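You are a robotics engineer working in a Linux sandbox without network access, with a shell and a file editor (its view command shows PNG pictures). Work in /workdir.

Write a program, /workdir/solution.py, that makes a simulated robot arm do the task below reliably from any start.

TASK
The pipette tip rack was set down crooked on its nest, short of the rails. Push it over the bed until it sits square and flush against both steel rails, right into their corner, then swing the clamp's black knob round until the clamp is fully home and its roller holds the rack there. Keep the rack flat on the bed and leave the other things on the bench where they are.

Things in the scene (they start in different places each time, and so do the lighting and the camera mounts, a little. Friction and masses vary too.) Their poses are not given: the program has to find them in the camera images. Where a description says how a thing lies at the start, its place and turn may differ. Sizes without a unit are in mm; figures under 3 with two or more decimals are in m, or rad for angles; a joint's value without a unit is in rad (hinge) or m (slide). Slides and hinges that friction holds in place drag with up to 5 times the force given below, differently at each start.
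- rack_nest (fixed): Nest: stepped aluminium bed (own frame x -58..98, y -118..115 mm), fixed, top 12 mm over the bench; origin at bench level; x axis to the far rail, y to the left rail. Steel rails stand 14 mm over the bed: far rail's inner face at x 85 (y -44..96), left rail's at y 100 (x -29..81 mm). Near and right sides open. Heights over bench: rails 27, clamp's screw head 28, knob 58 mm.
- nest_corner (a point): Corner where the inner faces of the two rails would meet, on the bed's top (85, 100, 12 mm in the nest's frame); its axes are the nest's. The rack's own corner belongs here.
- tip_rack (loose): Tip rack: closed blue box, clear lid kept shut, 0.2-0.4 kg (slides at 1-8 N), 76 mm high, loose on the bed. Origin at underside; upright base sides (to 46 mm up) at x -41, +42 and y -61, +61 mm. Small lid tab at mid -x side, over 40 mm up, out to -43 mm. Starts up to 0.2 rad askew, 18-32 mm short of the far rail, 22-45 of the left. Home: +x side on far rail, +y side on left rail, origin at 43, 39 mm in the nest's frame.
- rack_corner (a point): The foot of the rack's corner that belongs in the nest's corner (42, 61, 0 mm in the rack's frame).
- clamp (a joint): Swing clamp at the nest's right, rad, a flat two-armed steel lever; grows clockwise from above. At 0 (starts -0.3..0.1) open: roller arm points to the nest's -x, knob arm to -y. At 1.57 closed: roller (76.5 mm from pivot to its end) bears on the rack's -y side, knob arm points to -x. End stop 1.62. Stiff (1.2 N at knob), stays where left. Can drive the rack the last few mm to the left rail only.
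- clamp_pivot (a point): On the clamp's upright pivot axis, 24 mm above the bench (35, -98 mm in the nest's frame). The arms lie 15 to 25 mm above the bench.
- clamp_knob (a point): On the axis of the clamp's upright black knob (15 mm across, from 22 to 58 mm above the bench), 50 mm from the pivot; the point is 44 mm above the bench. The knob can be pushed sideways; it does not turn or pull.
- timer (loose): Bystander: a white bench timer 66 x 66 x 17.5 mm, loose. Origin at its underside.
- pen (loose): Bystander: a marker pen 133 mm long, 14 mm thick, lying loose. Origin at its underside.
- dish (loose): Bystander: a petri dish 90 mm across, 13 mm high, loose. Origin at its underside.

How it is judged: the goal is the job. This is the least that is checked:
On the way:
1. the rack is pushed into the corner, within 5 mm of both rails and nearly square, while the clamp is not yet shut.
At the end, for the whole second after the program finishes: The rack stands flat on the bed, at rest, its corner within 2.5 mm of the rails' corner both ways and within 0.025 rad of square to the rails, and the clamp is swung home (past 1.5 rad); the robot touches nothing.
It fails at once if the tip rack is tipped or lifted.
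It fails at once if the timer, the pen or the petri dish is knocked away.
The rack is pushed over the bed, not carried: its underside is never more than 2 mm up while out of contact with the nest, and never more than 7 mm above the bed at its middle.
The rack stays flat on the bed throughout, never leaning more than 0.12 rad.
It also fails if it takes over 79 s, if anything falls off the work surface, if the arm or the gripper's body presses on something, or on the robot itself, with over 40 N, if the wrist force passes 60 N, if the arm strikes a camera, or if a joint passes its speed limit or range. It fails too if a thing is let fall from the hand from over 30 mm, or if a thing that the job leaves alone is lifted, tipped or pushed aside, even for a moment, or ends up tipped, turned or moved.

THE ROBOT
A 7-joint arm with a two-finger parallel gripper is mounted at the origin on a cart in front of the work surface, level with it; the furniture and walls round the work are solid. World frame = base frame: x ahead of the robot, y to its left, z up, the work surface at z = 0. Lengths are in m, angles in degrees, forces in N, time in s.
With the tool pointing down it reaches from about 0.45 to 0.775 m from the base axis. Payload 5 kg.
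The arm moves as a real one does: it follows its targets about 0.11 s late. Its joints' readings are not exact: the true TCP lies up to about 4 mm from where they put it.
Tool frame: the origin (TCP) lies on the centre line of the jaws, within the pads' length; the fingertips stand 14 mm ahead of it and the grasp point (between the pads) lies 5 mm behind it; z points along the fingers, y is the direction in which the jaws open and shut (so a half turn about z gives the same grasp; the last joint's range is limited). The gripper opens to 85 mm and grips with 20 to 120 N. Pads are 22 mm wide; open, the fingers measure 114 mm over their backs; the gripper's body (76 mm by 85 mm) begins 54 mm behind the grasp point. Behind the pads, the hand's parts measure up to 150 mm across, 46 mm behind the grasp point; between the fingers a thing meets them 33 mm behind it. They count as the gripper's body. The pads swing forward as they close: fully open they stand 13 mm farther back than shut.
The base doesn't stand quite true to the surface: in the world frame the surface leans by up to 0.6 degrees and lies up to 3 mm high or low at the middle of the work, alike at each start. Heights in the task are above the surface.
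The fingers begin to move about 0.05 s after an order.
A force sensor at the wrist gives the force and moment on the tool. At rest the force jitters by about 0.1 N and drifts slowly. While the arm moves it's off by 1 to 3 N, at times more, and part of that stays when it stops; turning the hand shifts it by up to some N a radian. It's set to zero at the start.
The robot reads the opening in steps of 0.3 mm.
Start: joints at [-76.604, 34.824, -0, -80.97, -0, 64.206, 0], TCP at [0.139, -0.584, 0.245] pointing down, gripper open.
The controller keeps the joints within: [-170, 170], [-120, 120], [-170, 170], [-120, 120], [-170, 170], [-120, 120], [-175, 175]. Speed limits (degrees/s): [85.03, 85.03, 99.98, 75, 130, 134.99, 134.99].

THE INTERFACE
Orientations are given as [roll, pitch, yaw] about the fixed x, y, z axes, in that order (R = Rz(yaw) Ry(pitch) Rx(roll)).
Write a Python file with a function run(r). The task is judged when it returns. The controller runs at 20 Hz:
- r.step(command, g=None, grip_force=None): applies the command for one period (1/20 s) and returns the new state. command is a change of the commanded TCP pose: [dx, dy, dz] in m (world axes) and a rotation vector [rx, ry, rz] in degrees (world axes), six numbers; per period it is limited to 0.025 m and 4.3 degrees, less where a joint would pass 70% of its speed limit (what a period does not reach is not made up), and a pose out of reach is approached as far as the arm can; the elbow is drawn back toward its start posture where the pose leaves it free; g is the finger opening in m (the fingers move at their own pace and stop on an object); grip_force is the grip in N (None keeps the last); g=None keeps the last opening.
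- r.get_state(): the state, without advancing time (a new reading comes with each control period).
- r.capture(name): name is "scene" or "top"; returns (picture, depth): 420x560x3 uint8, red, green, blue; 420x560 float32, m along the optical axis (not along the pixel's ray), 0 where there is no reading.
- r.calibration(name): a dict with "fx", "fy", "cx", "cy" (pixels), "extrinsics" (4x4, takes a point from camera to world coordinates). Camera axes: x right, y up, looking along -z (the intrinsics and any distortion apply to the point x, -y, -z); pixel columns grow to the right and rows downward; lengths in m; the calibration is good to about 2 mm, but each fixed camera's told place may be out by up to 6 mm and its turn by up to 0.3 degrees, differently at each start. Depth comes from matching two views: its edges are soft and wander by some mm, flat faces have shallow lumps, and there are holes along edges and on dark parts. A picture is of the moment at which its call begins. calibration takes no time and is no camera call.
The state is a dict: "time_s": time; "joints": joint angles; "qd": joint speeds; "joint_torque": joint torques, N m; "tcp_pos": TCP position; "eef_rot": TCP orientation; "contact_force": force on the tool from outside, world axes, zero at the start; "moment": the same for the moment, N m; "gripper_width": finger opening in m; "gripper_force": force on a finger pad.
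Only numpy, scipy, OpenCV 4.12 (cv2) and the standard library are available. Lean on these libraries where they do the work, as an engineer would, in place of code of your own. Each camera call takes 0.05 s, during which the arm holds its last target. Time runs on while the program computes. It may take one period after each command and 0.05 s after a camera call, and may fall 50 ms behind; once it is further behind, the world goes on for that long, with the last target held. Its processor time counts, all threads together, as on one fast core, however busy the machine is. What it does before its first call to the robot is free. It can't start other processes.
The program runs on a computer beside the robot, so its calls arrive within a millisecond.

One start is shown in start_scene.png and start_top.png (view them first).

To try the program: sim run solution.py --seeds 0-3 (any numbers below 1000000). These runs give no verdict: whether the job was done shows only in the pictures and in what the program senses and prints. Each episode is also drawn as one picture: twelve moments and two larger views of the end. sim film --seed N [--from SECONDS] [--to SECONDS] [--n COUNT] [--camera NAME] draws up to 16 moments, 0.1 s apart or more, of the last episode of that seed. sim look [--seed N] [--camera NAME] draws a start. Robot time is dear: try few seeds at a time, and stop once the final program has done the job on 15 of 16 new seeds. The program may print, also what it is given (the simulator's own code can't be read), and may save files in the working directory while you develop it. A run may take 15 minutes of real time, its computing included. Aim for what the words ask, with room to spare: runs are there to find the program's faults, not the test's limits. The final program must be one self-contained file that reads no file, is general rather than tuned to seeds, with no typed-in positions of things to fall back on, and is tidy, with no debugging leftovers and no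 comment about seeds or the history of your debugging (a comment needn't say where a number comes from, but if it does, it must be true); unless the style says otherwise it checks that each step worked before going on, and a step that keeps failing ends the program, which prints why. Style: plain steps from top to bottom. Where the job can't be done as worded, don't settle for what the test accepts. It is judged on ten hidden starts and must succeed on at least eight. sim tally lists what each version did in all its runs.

View /workdir/start_scene.png

View /workdir/start_top.png

```bash
cd /workdir; ls -la; sim --help; sim run --help; sim look --help; sim film --help; python3 -c "import matplotlib; print(matplotlib.__version__)"; nproc
```

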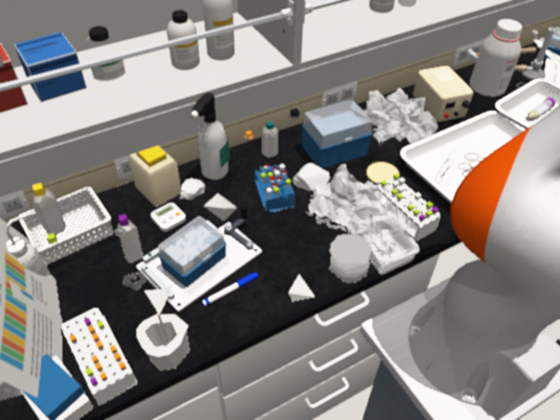

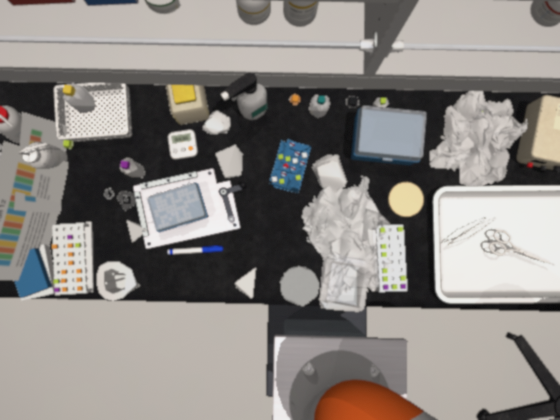

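```text
total 644
drwxr-xr-x  3 agent agent   4096 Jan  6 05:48 .
drwxr-xr-x 23 root  root    4096 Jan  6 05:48 ..
drwxr-xr-x  2 agent agent   4096 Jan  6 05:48 pics
-rw-r--r--  1 agent agent 380731 Jan  1  1970 start_scene.png
-rw-r--r--  1 agent agent 262146 Jan  1  1970 start_top.png
usage: sim [-h] {run,look,film,tally} ...

positional arguments:
  {run,look,film,tally}

options:
  -h, --help            show this help message and exit
usage: sim run [-h] [--seeds SEEDS] [--film] program

positional arguments:
  program

options:
  -h, --help     show this help message and exit
  --seeds SEEDS
  --film
usage: sim look [-h] [--seed SEED] [--camera CAMERA]

options:
  -h, --help       show this help message and exit
  --seed SEED
  --camera CAMERA
usage: sim film [-h] [--seed SEED] [--from START] [--to STOP] [--n N]
                [--camera CAMERA]

options:
  -h, --help       show this help message and exit
  --seed SEED
  --from START
  --to STOP
  --n N
  --camera CAMERA
4
Traceback (most recent call last):
  File "<string>", line 1, in <module>
    import matplotlib; print(matplotlib.__version__)
    ^^^^^^^^^^^^^^^^^
ModuleNotFoundError: No module named 'matplotlib'
```

```bash
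cd /workdir; mkdir -p data; cat > grab.py <<'E'
import numpy as np, pickle, glob
def run(r):
    d={'state':r.get_state()}
    for n in ('top','scene'):
        d[n]=[r.capture(n) for _ in range(4)]
        d[n+'_cal']=r.calibration(n)
    k=len(glob.glob('/workdir/data/g*.pkl'))
    pickle.dump(d,open('/workdir/data/g%d.pkl'%k,'wb'))
    print(k,d['state'],d['top_cal'],d['scene_cal'])
E
sim run grab.py --seeds 0-5; ls data pics; sim tally
```

```text
seed 0: ran (1.7 s)
  peaks (forces smoothed over 0.04 s; joint_speed as a share of its limit): {'wrist_N': 0.03, 'joint_speed': 0.0}
  printed:
    1 {'time_s': 0.0, 'joints': array([-7.66061844e+01,  3.48234228e+01,  3.29882891e-03, -8.09697241e+01,
           -1.34733305e-06,  6.42011865e+01,  3.24466740e-03]), 'qd': array([-0.03922676, -0.01966215, -0.02916716,  0.03114666,  0.01467148,
            0.11209959,  0.01807759]), 'joint_torque': array([ 4.50862949e-01, -5.83135751e+01, -1.91051303e-01,  2.39047179e+01,
           -6.19184179e-01,  3.39793793e-03,  2.88441349e-02]), 'tcp_pos': array([ 0.13902098, -0.58368985,  0.24533529]), 'eef_rot': array([-1.79998117e+02, -5.66649465e-03, -7.66067206e+01]), 'contact_force': array([0., 0., 0.]), 'moment': array([-0.00136607, -0.00088362, -0.00205479]), 'gripper_force': 0.0, 'gripper_width': 0.08552599999999999} {'fx': 574.9915123758038, 'fy': 574.9915123758038, 'cx': 264.5162354831257, 'cy': 209.52329719676385, 'extrinsics': array([[ 0.00269939,  0.99832815, -0.05773758,  0.38724336],
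           [-0.99999463,  0.00280222,  0.00170008,  0.20041843],
           [ 0.00185903,  0.05773268,  0.99833035,  1.37125898],
           [ 0.        ,  0.        ,  0.        ,  1.        ]])} {'fx': 536.9158615531337, 'fy': 536.9158615531337, 'cx': 281.399585260353, 'cy': 211.04944580779292, 'extrinsics': array([[-0.52480832,  0.63120889, -0.57109681, -0.25916579],
           [-0.85108275, -0.401167  ,  0.33870813,  0.57560895],
           [-0.01530961,  0.66380748,  0.74774677,  0.95765943],
           [ 0.        ,  0.        ,  0.        ,  1.        ]])}
seed 1: ran (1.7 s)
  peaks (forces smoothed over 0.04 s; joint_speed as a share of its limit): {'wrist_N': 0.03, 'joint_speed': 0.0}
  printed:
    0 {'time_s': 0.0, 'joints': array([-7.66040989e+01,  3.48253341e+01,  3.90412605e-04, -8.09718000e+01,
            5.87781041e-04,  6.42067028e+01, -8.77477427e-04]), 'qd': array([-0.03232682, -0.00213879,  0.0608559 ,  0.07196634,  0.02059443,
            0.07628354,  0.03159582]), 'joint_torque': array([ 4.55063179e-01, -5.82823214e+01, -1.76026509e-01,  2.39419220e+01,
           -5.91343778e-01,  1.54015492e-02,  2.83547860e-02]), 'tcp_pos': array([ 0.13900613, -0.58364409,  0.24530222]), 'eef_rot': array([-1.79999248e+02,  3.83684854e-03, -7.66031567e+01]), 'contact_force': array([0., 0., 0.]), 'moment': array([ 0.00202768, -0.00463924,  0.00137257]), 'gripper_force': 0.0, 'gripper_width': 0.08552599999999999} {'fx': 574.9915123758038, 'fy': 574.9915123758038, 'cx': 264.5162354831257, 'cy': 209.52329719676385, 'extrinsics': array([[-0.01925507,  0.99926468, -0.03315632,  0.38698199],
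           [-0.99979517, -0.01903732,  0.0068708 ,  0.18972631],
           [ 0.00623454,  0.03328182,  0.99942656,  1.3667809 ],
           [ 0.        ,  0.        ,  0.        ,  1.        ]])} {'fx': 536.9158615531337, 'fy': 536.9158615531337, 'cx': 281.399585260353, 'cy': 211.04944580779292, 'extrinsics': array([[-4.84055167e-01,  6.49898279e-01, -5.85937558e-01,
            -2.42972890e-01],
           [-8.75037285e-01, -3.59961566e-01,  3.23631612e-01,
             5.93994670e-01],
           [-5.87372836e-04,  6.69372764e-01,  7.42926482e-01,
             9.60186551e-01],
           [ 0.00000000e+00,  0.00000000e+00,  0.00000000e+00,
             1.00000000e+00]])}
seed 2: ran (1.7 s)
  peaks (forces smoothed over 0.04 s; joint_speed as a share of its limit): {'wrist_N': 0.03, 'joint_speed': 0.0}
  printed:
    2 {'time_s': 0.0, 'joints': array([-7.66012919e+01,  3.48254055e+01,  1.73172240e-03, -8.09699186e+01,
           -1.68119389e-03,  6.42083759e+01,  5.12384120e-04]), 'qd': array([ 0.03737197,  0.01668744,  0.03818769, -0.00325266,  0.0147696 ,
            0.05220759,  0.0170102 ]), 'joint_torque': array([ 4.50299120e-01, -5.83110088e+01, -2.22737638e-01,  2.39043770e+01,
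           -6.10621894e-01,  5.51908220e-03, -4.96168517e-03]), 'tcp_pos': array([ 0.13903907, -0.58364304,  0.2453133 ]), 'eef_rot': array([ 1.79999475e+02,  3.69994252e-03, -7.65996511e+01]), 'contact_force': array([0., 0., 0.]), 'moment': array([ 0.00051066,  0.00266417, -0.00145101]), 'gripper_force': 0.0, 'gripper_width': 0.08552599999999999} {'fx': 574.9915123758038, 'fy': 574.9915123758038, 'cx': 264.5162354831257, 'cy': 209.52329719676385, 'extrinsics': array([[-0.02944974,  0.99803994, -0.05521765,  0.37349664],
           [-0.99955752, -0.02963553, -0.00254881,  0.18221157],
           [-0.00418022,  0.05511815,  0.99847109,  1.3957666 ],
           [ 0.        ,  0.        ,  0.        ,  1.        ]])} {'fx': 536.9158615531337, 'fy': 536.9158615531337, 'cx': 281.399585260353, 'cy': 211.04944580779292, 'extrinsics': array([[-0.49308043,  0.65097049, -0.57715606, -0.26375849],
           [-0.86997527, -0.36602041,  0.33041201,  0.5753119 ],
           [ 0.00383758,  0.66503119,  0.74680572,  0.96629054],
           [ 0.        ,  0.        ,  0.        ,  1.        ]])}
seed 3: ran (1.7 s)
  peaks (forces smoothed over 0.04 s; joint_speed as a share of its limit): {'wrist_N': 0.03, 'joint_speed': 0.0}
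  printed:
    3 {'time_s': 0.0, 'joints': array([-7.66033145e+01,  3.48250302e+01, -3.51263479e-04, -8.09701556e+01,
            3.39464398e-03,  6.42056039e+01,  1.17000189e-03]), 'qd': array([ 0.01274207,  0.02599996,  0.00059896,  0.00773349, -0.00809058,
            0.01175761,  0.01085692]), 'joint_torque': array([ 4.82029774e-01, -5.82976624e+01, -2.06420424e-01,  2.38758345e+01,
           -6.11434433e-01,  2.36595152e-02,  3.48775673e-02]), 'tcp_pos': array([ 0.1390238 , -0.58365969,  0.24531574]), 'eef_rot': array([-1.79997144e+02,  7.89805301e-04, -7.66062501e+01]), 'contact_force': array([0., 0., 0.]), 'moment': array([-0.00134951, -0.00187606, -0.00286883]), 'gripper_force': 0.0, 'gripper_width': 0.08552599999999999} {'fx': 574.9915123758038, 'fy': 574.9915123758038, 'cx': 264.5162354831257, 'cy': 209.52329719676385, 'extrinsics': array([[-0.01253898,  0.99908093, -0.04098869,  0.38870377],
           [-0.99991774, -0.01263907, -0.00218375,  0.1817837 ],
           [-0.0026998 ,  0.04095794,  0.99915722,  1.39055586],
           [ 0.        ,  0.        ,  0.        ,  1.        ]])} {'fx': 536.9158615531337, 'fy': 536.9158615531337, 'cx': 281.399585260353, 'cy': 211.04944580779292, 'extrinsics': array([[-0.46665305,  0.66669794, -0.58116158, -0.25417008],
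           [-0.88418629, -0.33591333,  0.324618  ,  0.58698947],
           [ 0.02120223,  0.66533908,  0.74624016,  0.97047027],
           [ 0.        ,  0.        ,  0.        ,  1.        ]])}
seed 4: ran (1.7 s)
  peaks (forces smoothed over 0.04 s; joint_speed as a share of its limit): {'wrist_N': 0.03, 'joint_speed': 0.0}
  printed:
    5 {'time_s': 0.0, 'joints': array([-7.66036075e+01,  3.48254219e+01,  1.14281252e-03, -8.09684833e+01,
            1.02281561e-03,  6.42054617e+01, -3.35565300e-03]), 'qd': array([-0.00568428, -0.02107391, -0.01175156,  0.04227491,  0.01000629,
            0.03101555,  0.01073458]), 'joint_torque': array([ 4.61515054e-01, -5.83363026e+01, -2.17841541e-01,  2.39101086e+01,
           -6.25652130e-01,  4.66639449e-02, -1.25328905e-02]), 'tcp_pos': array([ 0.13902772, -0.58367246,  0.24532215]), 'eef_rot': array([-1.79998426e+02, -6.33106593e-04, -7.65997588e+01]), 'contact_force': array([0., 0., 0.]), 'moment': array([ 0.00532861, -0.00382723,  0.00572232]), 'gripper_force': 0.0, 'gripper_width': 0.08552599999999999} {'fx': 574.9915123758038, 'fy': 574.9915123758038, 'cx': 264.5162354831257, 'cy': 209.52329719676385, 'extrinsics': array([[-0.03286679,  0.99766706, -0.0598348 ,  0.38914345],
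           [-0.99943577, -0.03239245,  0.00888059,  0.18793188],
           [ 0.00692168,  0.06009291,  0.99816879,  1.36336099],
           [ 0.        ,  0.        ,  0.        ,  1.        ]])} {'fx': 536.9158615531337, 'fy': 536.9158615531337, 'cx': 281.399585260353, 'cy': 211.04944580779292, 'extrinsics': array([[-0.49895547,  0.65358046, -0.56910106, -0.24758595],
           [-0.86657171, -0.36881136,  0.33620179,  0.597803  ],
           [ 0.00984398,  0.66091661,  0.75039479,  0.98187967],
           [ 0.        ,  0.        ,  0.        ,  1.        ]])}
seed 5: ran (1.7 s)
  peaks (forces smoothed over 0.04 s; joint_speed as a share of its limit): {'wrist_N': 0.03, 'joint_speed': 0.0}
  printed:
    4 {'time_s': 0.0, 'joints': array([-7.66031574e+01,  3.48232106e+01,  6.00537228e-04, -8.09733359e+01,
            1.41898970e-03,  6.42028413e+01, -3.98730471e-03]), 'qd': array([-0.01518534, -0.04194663,  0.02425917,  0.0304111 ,  0.01270795,
           -0.01904371, -0.01662264]), 'joint_torque': array([ 4.74550895e-01, -5.83438936e+01, -1.89197028e-01,  2.38614486e+01,
           -6.31291934e-01, -2.24272400e-03,  4.15982982e-02]), 'tcp_pos': array([ 0.13902393, -0.58365133,  0.2453148 ]), 'eef_rot': array([-1.79998380e+02, -6.12347141e-04, -7.65992947e+01]), 'contact_force': array([0., 0., 0.]), 'moment': array([-0.00045033,  0.00120539,  0.00193225]), 'gripper_force': 0.0, 'gripper_width': 0.08552599999999999} {'fx': 574.9915123758038, 'fy': 574.9915123758038, 'cx': 264.5162354831257, 'cy': 209.52329719676385, 'extrinsics': array([[-0.01984463,  0.99762816, -0.06591092,  0.36381526],
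           [-0.99979886, -0.01960988,  0.00420667,  0.18812664],
           [ 0.00290419,  0.06598114,  0.99781664,  1.39358271],
           [ 0.        ,  0.        ,  0.        ,  1.        ]])} {'fx': 536.9158615531337, 'fy': 536.9158615531337, 'cx': 281.399585260353, 'cy': 211.04944580779292, 'extrinsics': array([[-0.4926153 ,  0.63087686, -0.59943687, -0.25225269],
           [-0.87024015, -0.35988412,  0.3364008 ,  0.60326915],
           [-0.00350033,  0.68737021,  0.72629879,  0.95885905],
           [ 0.        ,  0.        ,  0.        ,  1.        ]])}
6 run
data:
g0.pkl
g1.pkl
g2.pkl
g3.pkl
g4.pkl
g5.pkl

pics:
version 1, grab.py: 6 runs, on seeds 0-5; peak wrist force 0 N, highest fall 0 mm, largest shift of a thing to be left alone 0 mm
The program as it stands hasn't run.
```

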